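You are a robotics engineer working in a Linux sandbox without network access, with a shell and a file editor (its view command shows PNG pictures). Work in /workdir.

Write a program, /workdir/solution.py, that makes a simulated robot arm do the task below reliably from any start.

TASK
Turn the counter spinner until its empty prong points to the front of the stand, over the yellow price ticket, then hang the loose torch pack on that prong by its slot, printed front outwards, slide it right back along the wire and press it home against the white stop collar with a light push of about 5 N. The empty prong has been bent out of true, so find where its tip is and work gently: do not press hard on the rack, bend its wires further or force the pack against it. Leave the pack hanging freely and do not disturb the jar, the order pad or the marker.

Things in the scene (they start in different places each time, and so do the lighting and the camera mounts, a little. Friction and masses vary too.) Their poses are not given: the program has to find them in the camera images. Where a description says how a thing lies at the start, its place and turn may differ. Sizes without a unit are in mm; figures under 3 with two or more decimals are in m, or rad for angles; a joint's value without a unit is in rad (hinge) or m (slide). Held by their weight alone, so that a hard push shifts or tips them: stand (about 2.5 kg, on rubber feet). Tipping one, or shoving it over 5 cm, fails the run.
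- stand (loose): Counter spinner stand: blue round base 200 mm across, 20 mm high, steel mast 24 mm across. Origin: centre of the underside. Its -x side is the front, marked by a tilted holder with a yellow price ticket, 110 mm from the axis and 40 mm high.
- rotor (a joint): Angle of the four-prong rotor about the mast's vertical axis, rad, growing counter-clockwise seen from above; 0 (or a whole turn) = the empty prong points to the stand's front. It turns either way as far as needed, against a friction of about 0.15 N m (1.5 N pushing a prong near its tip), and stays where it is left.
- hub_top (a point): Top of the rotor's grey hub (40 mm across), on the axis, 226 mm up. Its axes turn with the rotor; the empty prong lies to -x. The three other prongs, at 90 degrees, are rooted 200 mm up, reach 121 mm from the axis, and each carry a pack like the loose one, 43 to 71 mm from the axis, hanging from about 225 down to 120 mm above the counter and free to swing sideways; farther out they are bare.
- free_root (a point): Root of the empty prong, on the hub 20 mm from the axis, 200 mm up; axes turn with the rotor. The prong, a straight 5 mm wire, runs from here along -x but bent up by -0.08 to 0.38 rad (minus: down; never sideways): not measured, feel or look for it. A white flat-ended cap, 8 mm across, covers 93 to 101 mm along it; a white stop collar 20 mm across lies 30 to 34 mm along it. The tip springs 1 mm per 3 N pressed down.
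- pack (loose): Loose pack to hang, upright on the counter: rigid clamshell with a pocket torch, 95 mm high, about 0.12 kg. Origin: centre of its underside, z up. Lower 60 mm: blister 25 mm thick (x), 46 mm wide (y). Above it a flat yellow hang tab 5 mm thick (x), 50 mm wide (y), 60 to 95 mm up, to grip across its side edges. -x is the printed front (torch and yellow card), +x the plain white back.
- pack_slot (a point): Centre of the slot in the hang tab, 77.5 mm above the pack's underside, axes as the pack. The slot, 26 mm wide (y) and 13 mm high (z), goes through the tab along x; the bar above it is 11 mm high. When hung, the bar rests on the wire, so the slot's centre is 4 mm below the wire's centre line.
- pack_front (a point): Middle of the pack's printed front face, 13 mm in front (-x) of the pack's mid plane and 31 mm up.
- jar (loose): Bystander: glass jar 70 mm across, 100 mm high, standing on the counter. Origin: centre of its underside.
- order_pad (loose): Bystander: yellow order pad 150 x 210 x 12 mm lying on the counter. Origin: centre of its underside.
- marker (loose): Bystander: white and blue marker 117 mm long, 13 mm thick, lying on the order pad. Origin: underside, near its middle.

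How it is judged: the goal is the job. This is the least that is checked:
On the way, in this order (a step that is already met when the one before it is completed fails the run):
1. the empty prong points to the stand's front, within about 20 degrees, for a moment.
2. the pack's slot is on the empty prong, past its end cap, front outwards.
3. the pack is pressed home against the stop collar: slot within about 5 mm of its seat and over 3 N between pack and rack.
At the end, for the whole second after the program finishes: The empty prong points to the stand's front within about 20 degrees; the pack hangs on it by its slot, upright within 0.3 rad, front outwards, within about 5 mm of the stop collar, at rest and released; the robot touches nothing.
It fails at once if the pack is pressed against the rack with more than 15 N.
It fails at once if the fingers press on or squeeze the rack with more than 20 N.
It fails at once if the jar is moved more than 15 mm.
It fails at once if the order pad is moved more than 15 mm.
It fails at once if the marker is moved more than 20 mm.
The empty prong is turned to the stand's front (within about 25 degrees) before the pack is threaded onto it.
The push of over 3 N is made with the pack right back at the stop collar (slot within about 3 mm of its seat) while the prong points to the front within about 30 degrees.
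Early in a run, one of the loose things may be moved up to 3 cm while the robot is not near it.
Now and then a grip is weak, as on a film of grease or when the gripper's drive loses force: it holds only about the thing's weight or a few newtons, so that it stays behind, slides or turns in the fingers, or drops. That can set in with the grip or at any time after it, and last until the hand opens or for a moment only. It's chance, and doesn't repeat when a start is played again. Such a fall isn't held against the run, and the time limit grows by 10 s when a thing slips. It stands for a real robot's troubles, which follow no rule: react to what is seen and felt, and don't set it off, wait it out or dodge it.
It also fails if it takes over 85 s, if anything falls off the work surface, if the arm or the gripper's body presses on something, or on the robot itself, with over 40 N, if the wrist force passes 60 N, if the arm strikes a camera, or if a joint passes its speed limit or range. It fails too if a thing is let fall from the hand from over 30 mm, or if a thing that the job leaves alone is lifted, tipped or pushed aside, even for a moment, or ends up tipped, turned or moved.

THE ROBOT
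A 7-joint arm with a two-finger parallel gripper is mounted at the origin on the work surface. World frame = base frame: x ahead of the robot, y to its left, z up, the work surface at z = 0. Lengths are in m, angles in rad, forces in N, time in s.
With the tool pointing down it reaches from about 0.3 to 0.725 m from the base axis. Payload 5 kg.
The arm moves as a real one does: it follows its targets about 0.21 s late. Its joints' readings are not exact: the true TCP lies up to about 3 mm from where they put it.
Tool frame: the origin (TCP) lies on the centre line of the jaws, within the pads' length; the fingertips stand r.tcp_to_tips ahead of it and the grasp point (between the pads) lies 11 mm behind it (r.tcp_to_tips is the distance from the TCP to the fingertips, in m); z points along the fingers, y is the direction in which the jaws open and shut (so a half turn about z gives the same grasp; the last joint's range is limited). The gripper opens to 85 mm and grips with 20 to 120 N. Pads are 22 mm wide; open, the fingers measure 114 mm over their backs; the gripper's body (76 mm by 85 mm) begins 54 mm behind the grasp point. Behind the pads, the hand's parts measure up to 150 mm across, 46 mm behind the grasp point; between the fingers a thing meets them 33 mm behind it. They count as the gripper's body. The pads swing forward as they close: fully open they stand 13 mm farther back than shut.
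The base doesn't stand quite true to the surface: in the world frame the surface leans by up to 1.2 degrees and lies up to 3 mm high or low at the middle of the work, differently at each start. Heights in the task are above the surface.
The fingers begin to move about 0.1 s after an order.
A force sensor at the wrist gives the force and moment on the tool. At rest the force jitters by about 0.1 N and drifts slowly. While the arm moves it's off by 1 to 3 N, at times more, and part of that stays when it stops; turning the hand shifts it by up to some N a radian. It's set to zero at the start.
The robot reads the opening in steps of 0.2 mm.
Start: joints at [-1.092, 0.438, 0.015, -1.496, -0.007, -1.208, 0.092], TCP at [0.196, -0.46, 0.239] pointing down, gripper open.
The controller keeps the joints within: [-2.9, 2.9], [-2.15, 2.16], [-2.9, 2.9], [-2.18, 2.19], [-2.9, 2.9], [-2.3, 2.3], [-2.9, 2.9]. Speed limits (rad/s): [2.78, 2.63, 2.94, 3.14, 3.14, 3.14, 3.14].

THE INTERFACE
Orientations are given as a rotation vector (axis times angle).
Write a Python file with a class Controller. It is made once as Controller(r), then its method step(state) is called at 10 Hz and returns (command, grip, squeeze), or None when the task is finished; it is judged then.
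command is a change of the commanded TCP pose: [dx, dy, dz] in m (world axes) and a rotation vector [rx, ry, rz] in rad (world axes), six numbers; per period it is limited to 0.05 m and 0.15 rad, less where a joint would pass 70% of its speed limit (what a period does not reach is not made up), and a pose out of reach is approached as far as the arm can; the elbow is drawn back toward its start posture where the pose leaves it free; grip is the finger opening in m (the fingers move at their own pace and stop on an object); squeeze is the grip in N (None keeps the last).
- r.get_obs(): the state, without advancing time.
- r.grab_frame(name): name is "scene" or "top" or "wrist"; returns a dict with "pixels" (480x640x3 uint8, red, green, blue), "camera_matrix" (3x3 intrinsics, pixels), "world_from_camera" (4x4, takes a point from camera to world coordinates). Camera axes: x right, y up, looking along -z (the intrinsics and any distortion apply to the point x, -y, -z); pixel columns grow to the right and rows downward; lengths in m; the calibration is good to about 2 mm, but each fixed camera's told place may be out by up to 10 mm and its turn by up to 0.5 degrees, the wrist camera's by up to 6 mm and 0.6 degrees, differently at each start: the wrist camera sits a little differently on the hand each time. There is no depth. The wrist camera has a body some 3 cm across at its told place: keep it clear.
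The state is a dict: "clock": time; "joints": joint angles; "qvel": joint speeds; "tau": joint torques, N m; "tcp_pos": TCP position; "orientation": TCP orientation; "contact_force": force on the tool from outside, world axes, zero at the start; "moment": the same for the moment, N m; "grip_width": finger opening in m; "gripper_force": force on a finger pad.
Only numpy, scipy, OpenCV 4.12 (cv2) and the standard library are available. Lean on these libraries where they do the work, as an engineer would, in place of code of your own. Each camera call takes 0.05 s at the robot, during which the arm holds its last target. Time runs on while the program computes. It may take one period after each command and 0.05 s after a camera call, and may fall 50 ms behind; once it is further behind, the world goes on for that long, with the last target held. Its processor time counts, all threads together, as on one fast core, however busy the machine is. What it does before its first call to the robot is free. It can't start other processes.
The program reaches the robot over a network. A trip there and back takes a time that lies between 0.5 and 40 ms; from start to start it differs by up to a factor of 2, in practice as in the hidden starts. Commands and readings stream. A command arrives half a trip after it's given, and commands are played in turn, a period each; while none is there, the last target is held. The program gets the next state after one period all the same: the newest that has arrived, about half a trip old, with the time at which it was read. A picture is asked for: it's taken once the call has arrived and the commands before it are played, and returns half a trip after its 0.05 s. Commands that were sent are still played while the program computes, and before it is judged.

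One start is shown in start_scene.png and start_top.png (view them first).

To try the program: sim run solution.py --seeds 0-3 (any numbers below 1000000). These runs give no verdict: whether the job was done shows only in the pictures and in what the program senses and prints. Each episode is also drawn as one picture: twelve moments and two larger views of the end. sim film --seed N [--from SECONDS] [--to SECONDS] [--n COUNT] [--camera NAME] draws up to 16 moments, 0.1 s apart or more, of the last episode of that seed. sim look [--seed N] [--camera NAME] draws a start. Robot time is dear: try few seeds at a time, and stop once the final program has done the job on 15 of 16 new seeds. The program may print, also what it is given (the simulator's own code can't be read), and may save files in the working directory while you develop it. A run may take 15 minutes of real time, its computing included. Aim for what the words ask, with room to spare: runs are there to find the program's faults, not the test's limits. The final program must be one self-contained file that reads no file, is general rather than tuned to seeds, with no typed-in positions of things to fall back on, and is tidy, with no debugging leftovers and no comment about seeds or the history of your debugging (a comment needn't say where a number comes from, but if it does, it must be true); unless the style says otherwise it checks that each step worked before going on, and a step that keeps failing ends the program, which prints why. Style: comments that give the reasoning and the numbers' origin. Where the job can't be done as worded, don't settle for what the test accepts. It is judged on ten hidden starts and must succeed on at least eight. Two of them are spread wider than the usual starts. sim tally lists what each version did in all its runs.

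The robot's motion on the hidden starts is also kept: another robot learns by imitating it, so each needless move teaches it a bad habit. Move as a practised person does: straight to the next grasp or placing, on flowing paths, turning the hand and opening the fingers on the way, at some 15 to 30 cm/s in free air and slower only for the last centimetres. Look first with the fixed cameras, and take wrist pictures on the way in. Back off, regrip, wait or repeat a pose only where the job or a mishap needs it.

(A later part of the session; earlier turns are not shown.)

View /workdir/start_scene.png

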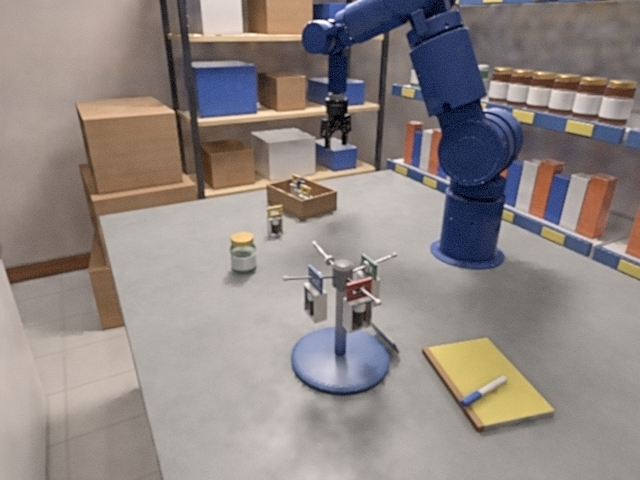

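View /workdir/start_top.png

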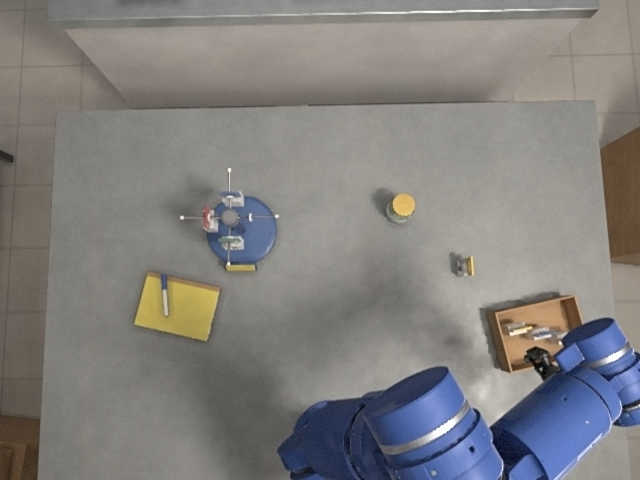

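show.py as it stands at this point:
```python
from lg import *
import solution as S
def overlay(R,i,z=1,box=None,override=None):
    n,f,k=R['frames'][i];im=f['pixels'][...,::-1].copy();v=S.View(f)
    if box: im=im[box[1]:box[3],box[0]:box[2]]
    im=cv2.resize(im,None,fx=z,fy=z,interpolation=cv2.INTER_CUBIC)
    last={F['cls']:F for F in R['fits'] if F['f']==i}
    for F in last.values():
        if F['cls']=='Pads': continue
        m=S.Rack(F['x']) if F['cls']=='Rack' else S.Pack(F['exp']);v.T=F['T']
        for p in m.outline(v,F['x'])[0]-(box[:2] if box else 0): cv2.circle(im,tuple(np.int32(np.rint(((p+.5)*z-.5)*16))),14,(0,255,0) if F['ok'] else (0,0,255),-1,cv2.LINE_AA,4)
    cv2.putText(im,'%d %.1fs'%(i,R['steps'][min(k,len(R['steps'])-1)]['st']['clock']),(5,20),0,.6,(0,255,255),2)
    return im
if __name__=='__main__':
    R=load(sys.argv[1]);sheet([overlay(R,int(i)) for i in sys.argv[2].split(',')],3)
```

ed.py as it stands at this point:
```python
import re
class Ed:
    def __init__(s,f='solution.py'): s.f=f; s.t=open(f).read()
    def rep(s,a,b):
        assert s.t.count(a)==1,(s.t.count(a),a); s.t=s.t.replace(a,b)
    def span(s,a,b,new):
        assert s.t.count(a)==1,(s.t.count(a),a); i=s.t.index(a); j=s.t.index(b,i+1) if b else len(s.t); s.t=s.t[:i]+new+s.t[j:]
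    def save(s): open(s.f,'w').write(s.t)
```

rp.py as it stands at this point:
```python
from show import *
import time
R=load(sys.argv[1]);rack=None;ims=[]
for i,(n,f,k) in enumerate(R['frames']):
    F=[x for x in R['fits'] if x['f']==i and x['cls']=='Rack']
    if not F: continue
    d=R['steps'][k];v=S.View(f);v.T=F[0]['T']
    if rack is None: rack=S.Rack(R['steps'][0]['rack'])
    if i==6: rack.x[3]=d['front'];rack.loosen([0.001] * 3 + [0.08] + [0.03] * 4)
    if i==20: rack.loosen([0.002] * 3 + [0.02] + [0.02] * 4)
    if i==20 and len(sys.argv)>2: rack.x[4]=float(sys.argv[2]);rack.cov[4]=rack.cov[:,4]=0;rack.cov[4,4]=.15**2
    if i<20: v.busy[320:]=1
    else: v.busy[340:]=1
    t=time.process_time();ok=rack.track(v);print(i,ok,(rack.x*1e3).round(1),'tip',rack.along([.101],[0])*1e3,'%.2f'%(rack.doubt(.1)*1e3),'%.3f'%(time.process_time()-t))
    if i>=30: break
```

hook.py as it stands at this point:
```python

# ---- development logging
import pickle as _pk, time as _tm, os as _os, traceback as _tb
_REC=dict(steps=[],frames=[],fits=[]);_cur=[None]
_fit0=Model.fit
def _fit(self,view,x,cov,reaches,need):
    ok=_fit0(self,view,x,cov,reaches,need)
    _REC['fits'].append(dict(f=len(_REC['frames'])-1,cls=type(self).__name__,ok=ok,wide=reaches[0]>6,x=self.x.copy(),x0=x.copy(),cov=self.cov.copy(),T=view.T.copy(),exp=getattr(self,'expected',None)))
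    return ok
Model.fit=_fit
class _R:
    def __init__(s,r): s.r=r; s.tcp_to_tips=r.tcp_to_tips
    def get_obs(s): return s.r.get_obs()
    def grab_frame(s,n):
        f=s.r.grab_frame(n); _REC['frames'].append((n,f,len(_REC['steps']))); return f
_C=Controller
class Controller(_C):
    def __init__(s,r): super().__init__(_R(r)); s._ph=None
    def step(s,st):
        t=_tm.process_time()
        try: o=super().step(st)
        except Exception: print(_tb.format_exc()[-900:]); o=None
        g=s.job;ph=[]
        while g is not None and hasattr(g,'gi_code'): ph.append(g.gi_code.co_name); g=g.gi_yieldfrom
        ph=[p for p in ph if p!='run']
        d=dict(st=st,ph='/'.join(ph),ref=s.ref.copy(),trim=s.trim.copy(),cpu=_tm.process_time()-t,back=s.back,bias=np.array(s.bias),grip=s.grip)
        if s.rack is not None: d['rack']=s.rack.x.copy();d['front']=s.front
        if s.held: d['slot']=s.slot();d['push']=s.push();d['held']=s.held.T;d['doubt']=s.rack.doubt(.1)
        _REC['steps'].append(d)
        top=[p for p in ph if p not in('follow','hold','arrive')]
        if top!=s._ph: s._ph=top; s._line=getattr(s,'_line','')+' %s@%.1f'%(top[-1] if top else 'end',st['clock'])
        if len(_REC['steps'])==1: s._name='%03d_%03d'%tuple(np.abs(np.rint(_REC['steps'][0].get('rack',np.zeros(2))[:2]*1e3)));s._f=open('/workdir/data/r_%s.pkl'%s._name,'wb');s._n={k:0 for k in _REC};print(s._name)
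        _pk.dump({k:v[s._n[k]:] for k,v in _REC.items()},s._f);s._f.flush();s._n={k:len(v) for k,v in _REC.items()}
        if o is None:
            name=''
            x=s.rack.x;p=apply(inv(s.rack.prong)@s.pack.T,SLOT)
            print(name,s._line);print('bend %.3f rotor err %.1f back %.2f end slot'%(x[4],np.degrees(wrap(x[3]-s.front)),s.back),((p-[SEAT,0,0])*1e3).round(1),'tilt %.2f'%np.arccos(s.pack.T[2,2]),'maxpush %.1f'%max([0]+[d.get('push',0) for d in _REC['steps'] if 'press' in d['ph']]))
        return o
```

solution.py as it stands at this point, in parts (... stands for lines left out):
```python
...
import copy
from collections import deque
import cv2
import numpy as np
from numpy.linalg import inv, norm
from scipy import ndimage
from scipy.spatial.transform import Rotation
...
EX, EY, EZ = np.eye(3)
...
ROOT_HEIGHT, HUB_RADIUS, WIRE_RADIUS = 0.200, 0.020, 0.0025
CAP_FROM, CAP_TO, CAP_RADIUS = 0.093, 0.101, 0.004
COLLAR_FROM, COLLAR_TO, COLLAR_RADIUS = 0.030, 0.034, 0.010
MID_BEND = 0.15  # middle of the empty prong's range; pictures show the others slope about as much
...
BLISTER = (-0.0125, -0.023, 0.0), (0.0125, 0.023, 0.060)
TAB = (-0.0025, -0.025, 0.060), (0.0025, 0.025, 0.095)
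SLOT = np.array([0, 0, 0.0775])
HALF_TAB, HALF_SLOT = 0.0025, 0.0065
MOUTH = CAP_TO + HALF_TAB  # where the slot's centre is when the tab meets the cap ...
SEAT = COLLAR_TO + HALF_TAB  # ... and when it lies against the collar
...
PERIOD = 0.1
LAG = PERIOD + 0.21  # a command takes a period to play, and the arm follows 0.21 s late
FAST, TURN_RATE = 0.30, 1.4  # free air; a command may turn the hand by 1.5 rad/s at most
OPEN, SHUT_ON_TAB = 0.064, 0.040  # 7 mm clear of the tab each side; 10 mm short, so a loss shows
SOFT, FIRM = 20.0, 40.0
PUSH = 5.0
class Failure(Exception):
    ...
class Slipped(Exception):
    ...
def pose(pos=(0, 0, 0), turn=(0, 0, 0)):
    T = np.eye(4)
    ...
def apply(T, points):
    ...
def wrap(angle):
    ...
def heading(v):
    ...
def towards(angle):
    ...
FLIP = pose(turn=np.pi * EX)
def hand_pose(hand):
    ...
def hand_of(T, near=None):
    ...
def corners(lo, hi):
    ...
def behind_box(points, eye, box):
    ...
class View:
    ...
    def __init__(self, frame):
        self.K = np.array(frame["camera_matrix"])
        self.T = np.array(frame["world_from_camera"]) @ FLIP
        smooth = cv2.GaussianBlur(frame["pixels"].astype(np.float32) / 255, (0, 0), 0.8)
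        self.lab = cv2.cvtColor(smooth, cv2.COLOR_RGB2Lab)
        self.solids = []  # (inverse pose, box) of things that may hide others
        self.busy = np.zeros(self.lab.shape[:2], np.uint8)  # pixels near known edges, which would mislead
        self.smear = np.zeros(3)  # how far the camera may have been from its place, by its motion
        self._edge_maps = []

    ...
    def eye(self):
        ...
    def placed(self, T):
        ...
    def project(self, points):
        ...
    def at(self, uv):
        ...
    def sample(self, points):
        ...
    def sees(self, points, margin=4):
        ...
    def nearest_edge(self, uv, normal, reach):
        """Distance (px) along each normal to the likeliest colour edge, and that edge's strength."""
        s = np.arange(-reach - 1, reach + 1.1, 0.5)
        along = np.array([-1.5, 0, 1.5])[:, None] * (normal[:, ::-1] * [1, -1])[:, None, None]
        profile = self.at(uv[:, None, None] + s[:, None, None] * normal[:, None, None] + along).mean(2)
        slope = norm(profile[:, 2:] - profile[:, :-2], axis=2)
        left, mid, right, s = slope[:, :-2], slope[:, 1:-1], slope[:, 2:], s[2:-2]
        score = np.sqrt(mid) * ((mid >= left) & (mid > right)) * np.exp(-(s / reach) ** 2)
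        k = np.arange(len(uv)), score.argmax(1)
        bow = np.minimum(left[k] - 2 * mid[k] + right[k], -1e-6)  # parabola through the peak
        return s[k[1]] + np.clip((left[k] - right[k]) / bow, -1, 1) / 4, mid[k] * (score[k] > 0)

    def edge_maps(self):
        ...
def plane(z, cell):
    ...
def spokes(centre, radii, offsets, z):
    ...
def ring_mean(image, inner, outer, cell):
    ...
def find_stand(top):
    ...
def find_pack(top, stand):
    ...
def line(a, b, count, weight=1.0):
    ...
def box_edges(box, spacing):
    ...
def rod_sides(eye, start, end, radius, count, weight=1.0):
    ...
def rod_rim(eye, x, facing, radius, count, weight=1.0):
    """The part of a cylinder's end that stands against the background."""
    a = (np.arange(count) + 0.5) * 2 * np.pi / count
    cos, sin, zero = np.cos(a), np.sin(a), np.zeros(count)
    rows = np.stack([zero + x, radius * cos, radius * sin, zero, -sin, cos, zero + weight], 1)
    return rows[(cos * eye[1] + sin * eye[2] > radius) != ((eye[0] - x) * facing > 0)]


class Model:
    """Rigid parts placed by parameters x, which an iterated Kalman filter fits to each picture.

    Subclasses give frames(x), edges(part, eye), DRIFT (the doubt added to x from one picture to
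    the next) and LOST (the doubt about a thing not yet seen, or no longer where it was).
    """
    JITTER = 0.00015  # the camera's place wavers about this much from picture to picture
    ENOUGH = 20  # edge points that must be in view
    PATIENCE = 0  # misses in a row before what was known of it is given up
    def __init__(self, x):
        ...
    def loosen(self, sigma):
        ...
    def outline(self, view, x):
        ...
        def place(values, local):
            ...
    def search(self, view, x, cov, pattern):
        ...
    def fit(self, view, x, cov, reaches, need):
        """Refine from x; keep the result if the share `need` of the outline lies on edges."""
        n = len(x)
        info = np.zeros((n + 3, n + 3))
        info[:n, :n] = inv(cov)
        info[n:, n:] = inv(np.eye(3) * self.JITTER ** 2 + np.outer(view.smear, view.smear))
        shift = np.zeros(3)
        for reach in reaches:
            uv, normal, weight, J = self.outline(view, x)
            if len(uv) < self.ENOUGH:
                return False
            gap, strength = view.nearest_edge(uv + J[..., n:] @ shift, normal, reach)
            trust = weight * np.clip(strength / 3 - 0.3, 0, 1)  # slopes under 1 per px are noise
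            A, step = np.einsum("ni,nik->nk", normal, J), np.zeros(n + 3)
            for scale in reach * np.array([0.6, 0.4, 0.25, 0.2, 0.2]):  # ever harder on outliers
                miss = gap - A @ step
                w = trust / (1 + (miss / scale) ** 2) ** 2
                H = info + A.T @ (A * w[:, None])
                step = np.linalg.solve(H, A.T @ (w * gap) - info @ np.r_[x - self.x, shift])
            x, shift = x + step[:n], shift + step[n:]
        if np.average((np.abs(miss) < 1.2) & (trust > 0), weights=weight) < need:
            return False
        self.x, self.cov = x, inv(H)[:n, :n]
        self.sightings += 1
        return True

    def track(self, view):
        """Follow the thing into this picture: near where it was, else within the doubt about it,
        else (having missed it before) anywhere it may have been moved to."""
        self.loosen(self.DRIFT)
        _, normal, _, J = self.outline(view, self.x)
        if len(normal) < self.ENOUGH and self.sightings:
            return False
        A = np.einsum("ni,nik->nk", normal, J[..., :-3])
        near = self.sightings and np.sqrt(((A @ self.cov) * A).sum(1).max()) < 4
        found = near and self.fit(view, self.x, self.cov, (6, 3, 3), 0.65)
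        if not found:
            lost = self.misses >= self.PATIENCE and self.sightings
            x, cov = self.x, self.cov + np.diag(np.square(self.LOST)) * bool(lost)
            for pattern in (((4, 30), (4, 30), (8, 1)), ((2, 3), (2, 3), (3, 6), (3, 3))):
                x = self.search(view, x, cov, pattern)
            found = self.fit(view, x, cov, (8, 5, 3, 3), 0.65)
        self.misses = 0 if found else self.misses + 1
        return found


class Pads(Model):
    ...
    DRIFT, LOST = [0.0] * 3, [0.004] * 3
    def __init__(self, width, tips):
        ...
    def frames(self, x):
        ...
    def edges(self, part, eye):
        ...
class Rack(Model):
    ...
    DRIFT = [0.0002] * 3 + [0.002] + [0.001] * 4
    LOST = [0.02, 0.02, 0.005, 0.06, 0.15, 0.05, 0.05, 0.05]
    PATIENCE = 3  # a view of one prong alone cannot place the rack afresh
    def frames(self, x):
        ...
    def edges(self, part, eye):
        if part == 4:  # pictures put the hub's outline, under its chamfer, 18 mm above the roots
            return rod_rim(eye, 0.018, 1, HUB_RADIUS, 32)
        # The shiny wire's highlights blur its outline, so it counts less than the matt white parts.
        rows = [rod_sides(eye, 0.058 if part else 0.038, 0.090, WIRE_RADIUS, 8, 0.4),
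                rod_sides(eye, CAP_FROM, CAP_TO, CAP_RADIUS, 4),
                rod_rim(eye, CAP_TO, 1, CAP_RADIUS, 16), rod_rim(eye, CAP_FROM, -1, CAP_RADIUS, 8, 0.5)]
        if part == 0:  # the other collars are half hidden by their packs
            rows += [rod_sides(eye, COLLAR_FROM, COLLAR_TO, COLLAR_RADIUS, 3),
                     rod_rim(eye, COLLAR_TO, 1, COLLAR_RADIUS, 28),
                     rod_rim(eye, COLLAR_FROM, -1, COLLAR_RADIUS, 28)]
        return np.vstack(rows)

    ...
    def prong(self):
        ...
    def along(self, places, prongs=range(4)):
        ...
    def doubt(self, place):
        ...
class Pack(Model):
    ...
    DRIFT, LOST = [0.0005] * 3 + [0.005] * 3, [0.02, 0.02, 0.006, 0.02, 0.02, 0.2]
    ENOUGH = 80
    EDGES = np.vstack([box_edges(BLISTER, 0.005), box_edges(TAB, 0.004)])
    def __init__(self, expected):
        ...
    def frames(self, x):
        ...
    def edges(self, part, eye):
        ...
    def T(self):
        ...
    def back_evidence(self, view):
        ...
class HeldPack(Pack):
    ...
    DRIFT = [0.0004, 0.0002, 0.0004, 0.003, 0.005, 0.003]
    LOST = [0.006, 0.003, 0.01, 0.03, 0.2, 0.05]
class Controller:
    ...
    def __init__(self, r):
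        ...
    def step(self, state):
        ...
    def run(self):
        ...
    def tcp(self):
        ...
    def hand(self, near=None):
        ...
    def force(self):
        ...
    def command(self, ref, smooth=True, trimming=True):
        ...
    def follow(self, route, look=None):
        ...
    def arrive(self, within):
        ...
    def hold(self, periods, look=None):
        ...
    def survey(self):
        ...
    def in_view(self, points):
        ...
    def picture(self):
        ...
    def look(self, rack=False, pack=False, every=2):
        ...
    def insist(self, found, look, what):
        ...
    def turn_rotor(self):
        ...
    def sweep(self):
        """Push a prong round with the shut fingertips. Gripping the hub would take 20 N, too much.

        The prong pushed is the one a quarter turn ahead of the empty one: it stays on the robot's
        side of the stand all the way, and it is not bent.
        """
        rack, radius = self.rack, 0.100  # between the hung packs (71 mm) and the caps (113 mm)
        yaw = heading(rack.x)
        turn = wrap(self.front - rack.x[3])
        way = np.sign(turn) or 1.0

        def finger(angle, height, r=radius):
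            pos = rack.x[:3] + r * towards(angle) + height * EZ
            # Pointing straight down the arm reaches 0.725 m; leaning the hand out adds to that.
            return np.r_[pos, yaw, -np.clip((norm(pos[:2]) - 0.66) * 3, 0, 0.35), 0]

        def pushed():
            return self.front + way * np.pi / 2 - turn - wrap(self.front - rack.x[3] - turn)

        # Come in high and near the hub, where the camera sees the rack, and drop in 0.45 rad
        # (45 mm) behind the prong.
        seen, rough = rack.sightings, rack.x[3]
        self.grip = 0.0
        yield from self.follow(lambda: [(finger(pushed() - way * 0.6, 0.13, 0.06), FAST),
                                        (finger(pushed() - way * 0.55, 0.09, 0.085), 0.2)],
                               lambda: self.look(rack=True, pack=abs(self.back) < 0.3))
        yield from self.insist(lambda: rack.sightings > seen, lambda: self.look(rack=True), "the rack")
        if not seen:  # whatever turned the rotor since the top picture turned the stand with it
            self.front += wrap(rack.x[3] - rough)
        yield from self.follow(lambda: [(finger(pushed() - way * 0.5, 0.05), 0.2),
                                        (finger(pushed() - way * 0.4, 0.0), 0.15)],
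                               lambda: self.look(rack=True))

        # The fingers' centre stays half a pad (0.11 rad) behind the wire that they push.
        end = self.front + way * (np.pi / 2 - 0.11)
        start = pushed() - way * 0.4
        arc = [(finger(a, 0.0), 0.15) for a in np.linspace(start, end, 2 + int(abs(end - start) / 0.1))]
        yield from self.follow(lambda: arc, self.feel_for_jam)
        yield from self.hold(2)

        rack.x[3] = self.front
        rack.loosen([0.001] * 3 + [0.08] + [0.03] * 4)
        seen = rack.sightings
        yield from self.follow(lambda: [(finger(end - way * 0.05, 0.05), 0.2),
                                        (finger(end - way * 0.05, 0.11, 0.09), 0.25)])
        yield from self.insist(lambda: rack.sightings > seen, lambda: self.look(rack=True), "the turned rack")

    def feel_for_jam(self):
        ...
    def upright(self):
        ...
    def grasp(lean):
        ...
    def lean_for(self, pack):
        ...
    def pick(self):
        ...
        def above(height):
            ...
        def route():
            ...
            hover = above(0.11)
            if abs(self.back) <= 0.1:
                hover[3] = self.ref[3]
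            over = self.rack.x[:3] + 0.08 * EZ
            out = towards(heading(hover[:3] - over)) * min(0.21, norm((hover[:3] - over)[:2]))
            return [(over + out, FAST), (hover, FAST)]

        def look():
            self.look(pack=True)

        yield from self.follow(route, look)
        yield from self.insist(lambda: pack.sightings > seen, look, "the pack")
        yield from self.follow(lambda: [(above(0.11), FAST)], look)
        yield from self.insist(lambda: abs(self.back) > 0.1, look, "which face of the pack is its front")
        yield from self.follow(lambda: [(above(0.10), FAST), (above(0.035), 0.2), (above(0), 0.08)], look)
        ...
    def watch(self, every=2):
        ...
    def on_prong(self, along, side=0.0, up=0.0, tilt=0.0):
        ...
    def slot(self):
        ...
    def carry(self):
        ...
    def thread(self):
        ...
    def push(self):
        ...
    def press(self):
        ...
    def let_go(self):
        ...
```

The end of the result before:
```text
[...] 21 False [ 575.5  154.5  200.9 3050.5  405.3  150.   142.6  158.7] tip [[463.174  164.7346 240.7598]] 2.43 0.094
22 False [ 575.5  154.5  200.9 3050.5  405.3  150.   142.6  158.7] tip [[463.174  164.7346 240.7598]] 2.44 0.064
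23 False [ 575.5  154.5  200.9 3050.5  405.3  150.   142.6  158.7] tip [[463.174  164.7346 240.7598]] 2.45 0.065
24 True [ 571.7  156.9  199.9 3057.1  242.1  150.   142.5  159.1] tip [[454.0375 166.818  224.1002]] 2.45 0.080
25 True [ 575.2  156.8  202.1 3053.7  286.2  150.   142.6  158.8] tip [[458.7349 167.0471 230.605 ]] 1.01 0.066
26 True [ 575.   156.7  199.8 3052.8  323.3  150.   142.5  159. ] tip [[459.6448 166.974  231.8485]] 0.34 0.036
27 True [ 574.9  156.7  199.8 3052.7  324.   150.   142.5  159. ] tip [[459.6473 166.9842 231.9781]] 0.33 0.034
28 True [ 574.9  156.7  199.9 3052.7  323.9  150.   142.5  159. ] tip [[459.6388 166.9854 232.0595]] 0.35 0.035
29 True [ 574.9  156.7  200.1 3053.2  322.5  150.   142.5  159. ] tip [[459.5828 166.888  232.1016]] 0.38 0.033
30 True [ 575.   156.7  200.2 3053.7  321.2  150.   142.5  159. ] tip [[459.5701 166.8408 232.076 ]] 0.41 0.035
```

```bash
cd /workdir; export OPENBLAS_NUM_THREADS=1; cat > rp2.py <<'E'
from show import *
R=load('580');ims=[]
def res(m,v,f,x):
    uv,n,w,J=m.outline(v,x);g,s=v.nearest_edge(uv,n,3);c=uv[w==1].mean(0).astype(int);b=(c[0]-50,c[1]-110,c[0]+50,c[1]+30)
    im=cv2.resize(f['pixels'][b[1]:b[3],b[0]:b[2],::-1],None,fx=4.5,fy=4.5,interpolation=cv2.INTER_CUBIC)
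    for p,q,gg in zip(uv,n,g):
        P=lambda p:tuple(np.int32((p-b[:2]+.5)*4.5))
        cv2.circle(im,P(p),2,(0,255,0) if abs(gg)<1.2 else (0,0,255),-1);cv2.line(im,P(p),P(p+q*gg),(255,0,0))
    return im
for x,cov in(([.5751,.1567,.2007,3.053,.319,.15,.14,.16],0),([.5755,.1545,.2009,3.0505,.4053,.15,.14,.16],0)):
  for i in(20,21,22,23):
    f=R['frames'][i][1];v=S.View(f);v.T=[x for x in R['fits'] if x['f']==i and x['cls']=='Rack'][0]['T']
    try: ims.append(res(S.Rack(x),v,f,np.array(x)))
    except Exception as e: print(e)
ims=[cv2.resize(i,(450,630)) for i in ims]
sheet(ims,4)
E
python3 rp2.py
```

View /workdir/pics/a.png

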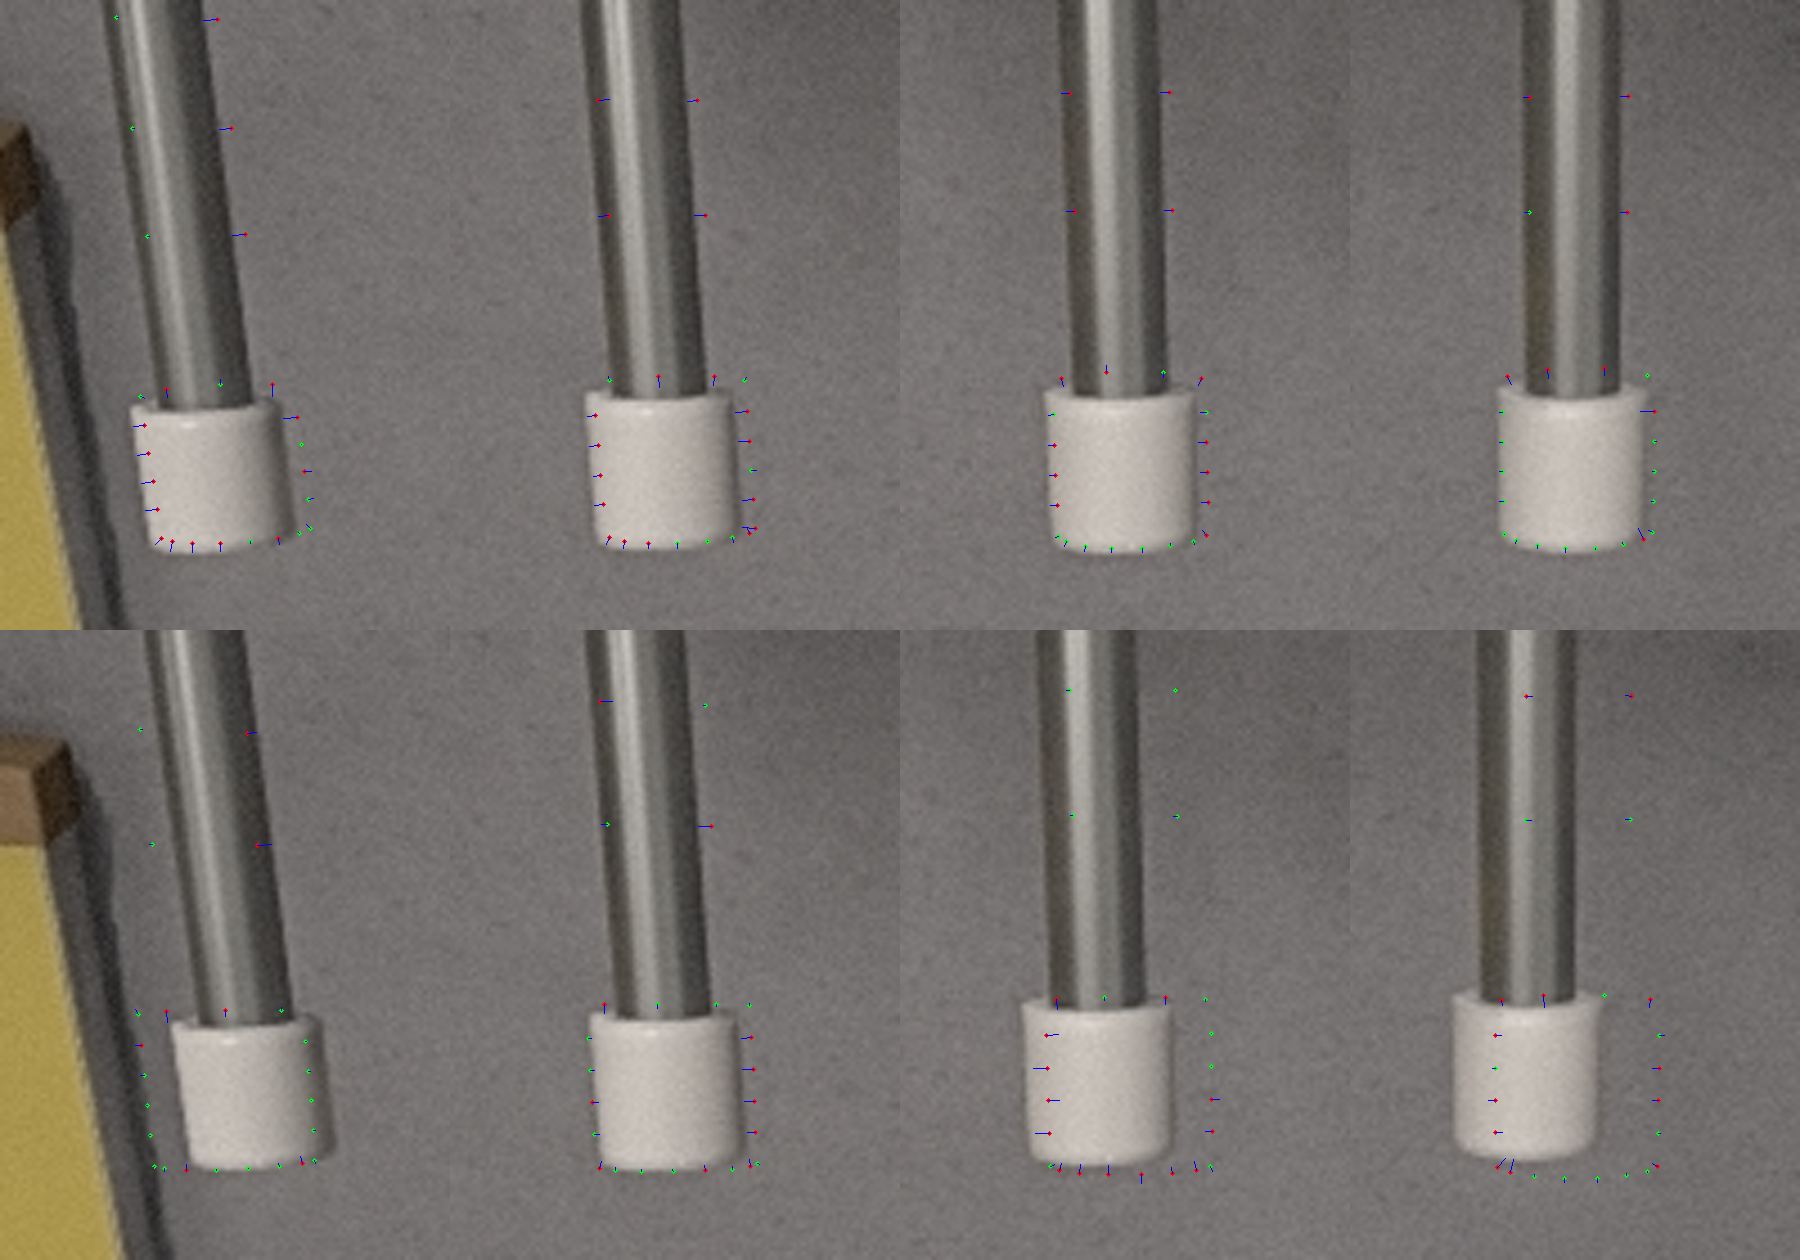

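```bash
cd /workdir; export OPENBLAS_NUM_THREADS=1; cat > p2.py <<'E'
from ed import *
e=Ed()
e.rep('''        self.solids = []  #''','''        self.grain = np.median(norm(self.lab[::8, 1::8] - self.lab[::8, ::8], axis=2))  # noise per px
        self.solids = []  #''')
e.rep("np.array([-1.5, 0, 1.5])","np.array([-2, 0, 2])")
e.rep("to the likeliest colour edge, and that edge's strength.","to the likeliest edge, and its strength over the noise.")
e.rep("mid[k] * (score[k] > 0)","mid[k] * (score[k] > 0) / self.grain")
e.rep("np.clip(strength / 3 - 0.3, 0, 1)  # slopes under 1 per px are noise","np.clip((strength - 1.5) / 3, 0, 1)")
e.rep("(trust > 0), weights","(strength > 2), weights")
e.span("        # The shiny wire's","                rod_sides(eye, CAP_FROM","        rows = [rod_sides(eye, 0.058 if part else 0.038, 0.090, WIRE_RADIUS, 8 if part else 16, 0.7),\n")
e.rep("rod_sides(eye, CAP_FROM, CAP_TO, CAP_RADIUS, 4),","rod_sides(eye, CAP_FROM, CAP_TO, CAP_RADIUS, 4, 0.7),")
e.rep("rod_rim(eye, CAP_FROM, -1, CAP_RADIUS, 8, 0.5)]","rod_rim(eye, CAP_FROM, -1, CAP_RADIUS, 8, 0.3)]")
e.rep('''            for pattern in (((4, 30), (4, 30), (8, 1)), ((2, 3), (2, 3), (3, 6), (3, 3))):
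''','''            for pattern in self.SEARCHES:
''')
e.rep('''    PATIENCE = 0 ''','''    # Wide, again (the first step is too long to be linear), then fine and in more directions.
    SEARCHES = ((4, 30), (4, 30), (8, 1)), ((3, 8), (3, 8), (4, 3)), ((2, 2), (2, 2), (2, 4), (3, 3))
    PATIENCE = 0 ''')
e.rep('''        def look():
            self.look(pack=True)
''','''        def look():
            self.look(rack=self.state["tcp_pos"][2] > 0.28, pack=True)
''')
e.rep("0.11, 0.09), 0.25)","0.12, 0.09), 0.25)")
e.save()
h=Ed('hook.py');h.rep("ok=ok,","ok=ok,share=_sh[0],");h.rep("_fit0=Model.fit","_fit0=Model.fit;_sh=[0];_av=np.average\ndef _avg(a,*k,**kw):\n    r=_av(a,*k,**kw)\n    if 'weights' in kw: _sh[0]=r\n    return r\nnp.average=_avg");h.save()
h=Ed('lg.py');h.rep("f['ok'],","f['ok'],'%.2f'%f.get('share',0),");h.save()
E
python3 p2.py; python3 rp.py 580; for b in -.05 0.1 .2 .38; do python3 rp.py 580 $b | tail -11|head -7; done
```

```text
2 True [ 574.3  157.2  200.4 5198.9  304.3  150.   150.   139. ] tip [[628.7536  54.3141 230.6965]] 1.43 0.236
3 True [ 574.5  156.8  200.7 5195.6  311.3  150.   148.7  134.2] tip [[628.469   53.9291 231.6142]] 0.84 0.035
4 True [ 574.6  156.6  200.8 5194.6  311.9  150.   139.   133.6] tip [[628.4811  53.7395 231.7574]] 0.70 0.035
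5 True [ 574.7  156.6  200.8 5194.6  311.3  150.   140.7  133.6] tip [[628.5698  53.7342 231.7558]] 0.55 0.034
6 True [ 574.8  155.3  200.8 3044.8  311.7  150.   139.3  165.8] tip [[459.2526 166.5165 231.8162]] 3.20 0.072
20 True [ 574.5  156.9  201.3 3040.6  296.9  150.   139.2  170.5] tip [[458.5379 168.6743 230.8883]] 1.98 0.072
21 True [ 574.9  156.8  201.4 3046.7  306.4  150.   139.3  168.8] tip [[459.122  167.84   231.8981]] 1.22 0.033
22 True [ 575.   157.   201.1 3051.3  313.9  150.   139.3  168.3] tip [[459.3787 167.4606 232.289 ]] 0.97 0.033
23 True [ 575.   157.   201.  3052.7  315.2  150.   139.3  168.3] tip [[459.4292 167.3103 232.2699]] 0.86 0.033
24 True [ 575.1  157.   200.9 3053.3  315.1  150.   139.3  168.3] tip [[459.4787 167.1939 232.2338]] 0.76 0.033
25 True [ 575.1  156.9  201.  3053.2  316.4  150.   139.3  168.2] tip [[459.5795 167.1163 232.3807]] 0.44 0.033
26 True [ 575.1  156.9  200.7 3053.6  320.1  150.   139.3  168.2] tip [[459.673  167.0366 232.4792]] 0.36 0.033
27 True [ 575.1  156.8  200.7 3053.5  320.8  150.   139.3  168.2] tip [[459.6786 167.0267 232.5039]] 0.35 0.034
28 True [ 575.1  156.8  200.6 3053.3  320.9  150.   139.3  168.2] tip [[459.6729 167.0113 232.4957]] 0.34 0.034
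29 True [ 575.1  156.8  200.6 3053.7  320.6  150.   139.3  168.2] tip [[459.6528 166.9259 232.4773]] 0.37 0.033
30 True [ 575.1  156.7  200.6 3054.   319.9  150.   139.3  168.2] tip [[459.6467 166.8759 232.3967]] 0.39 0.034
20 True [ 574.3  156.5  202.  3030.8  275.5  150.   139.1  172.2] tip [[457.8748 169.479  229.4486]] 2.13 0.073
21 True [ 575.   156.6  201.9 3043.6  297.8  150.   139.3  169. ] tip [[458.9671 167.9869 231.5079]] 1.25 0.033
22 True [ 575.   156.9  201.4 3049.8  308.9  150.   139.3  168.5] tip [[459.2873 167.5233 232.0691]] 0.99 0.033
23 True [ 575.   156.9  201.2 3051.7  311.5  150.   139.3  168.4] tip [[459.3586 167.3488 232.1317]] 0.87 0.034
24 True [ 575.1  156.9  201.1 3052.7  312.5  150.   139.3  168.4] tip [[459.4239 167.2101 232.1441]] 0.78 0.034
25 True [ 575.1  156.9  201.1 3053.   314.5  150.   139.3  168.2] tip [[459.533  167.1228 232.3085]] 0.45 0.033
26 True [ 575.1  156.8  200.8 3053.6  319.2  150.   139.3  168.2] tip [[459.6561 167.0344 232.4459]] 0.36 0.033
20 True [ 574.4  156.6  201.8 3033.1  280.9  150.   139.1  171.8] tip [[458.0315 169.2923 229.7916]] 2.15 0.132
21 True [ 574.9  156.7  201.7 3044.8  301.2  150.   139.3  169. ] tip [[459.0233 167.9355 231.6482]] 1.25 0.053
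22 True [ 575.   156.9  201.3 3050.3  311.   150.   139.3  168.4] tip [[459.3302 167.4983 232.1645]] 0.99 0.062
23 True [ 575.   156.9  201.1 3051.9  312.9  150.   139.3  168.4] tip [[459.3893 167.3402 232.1843]] 0.87 0.049
24 True [ 575.1  156.9  201.  3052.9  313.6  150.   139.3  168.4] tip [[459.4444 167.2054 232.1805]] 0.77 0.034
25 True [ 575.1  156.9  201.  3053.   315.4  150.   139.3  168.2] tip [[459.5506 167.1224 232.334 ]] 0.45 0.035
26 True [ 575.1  156.8  200.7 3053.6  319.7  150.   139.3  168.2] tip [[459.6635 167.0349 232.4554]] 0.36 0.035
20 True [ 574.4  156.7  201.7 3034.7  284.5  150.   139.1  171.6] tip [[458.1362 169.1641 230.025 ]] 2.17 0.086
21 True [ 574.9  156.7  201.6 3045.5  303.3  150.   139.3  168.9] tip [[459.0564 167.9023 231.7332]] 1.25 0.038
22 True [ 575.   157.   201.1 3050.9  312.7  150.   139.3  168.4] tip [[459.3509 167.4837 232.218 ]] 0.99 0.034
23 True [ 575.   157.   201.  3052.5  314.6  150.   139.3  168.4] tip [[459.4114 167.3204 232.2374]] 0.87 0.037
24 True [ 575.   156.9  200.9 3053.1  314.8  150.   139.3  168.4] tip [[459.4619 167.1966 232.2146]] 0.77 0.037
25 True [ 575.1  156.9  201.  3053.2  316.4  150.   139.3  168.2] tip [[459.5787 167.117  232.3827]] 0.44 0.036
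26 True [ 575.1  156.9  200.7 3053.6  320.1  150.   139.3  168.2] tip [[459.6735 167.0359 232.4827]] 0.36 0.036
20 True [ 574.5  156.8  201.5 3037.8  290.9  150.   139.1  171. ] tip [[458.3409 168.9129 230.4668]] 2.20 0.124
21 True [ 574.9  156.8  201.4 3046.5  306.1  150.   139.3  168.8] tip [[459.1086 167.8569 231.8621]] 1.26 0.035
22 True [ 575.   157.   201.  3051.7  315.2  150.   139.3  168.3] tip [[459.3973 167.4503 232.3275]] 0.98 0.033
23 True [ 575.   157.   200.9 3052.9  316.2  150.   139.3  168.3] tip [[459.4485 167.3036 232.3059]] 0.87 0.052
24 True [ 575.   157.   200.9 3053.4  315.8  150.   139.3  168.3] tip [[459.4886 167.1893 232.2563]] 0.77 0.056
25 True [ 575.1  156.9  200.9 3053.3  317.1  150.   139.3  168.2] tip [[459.5943 167.1151 232.4046]] 0.45 0.058
26 True [ 575.1  156.9  200.7 3053.6  320.4  150.   139.3  168.2] tip [[459.6771 167.0353 232.4823]] 0.35 0.047
```

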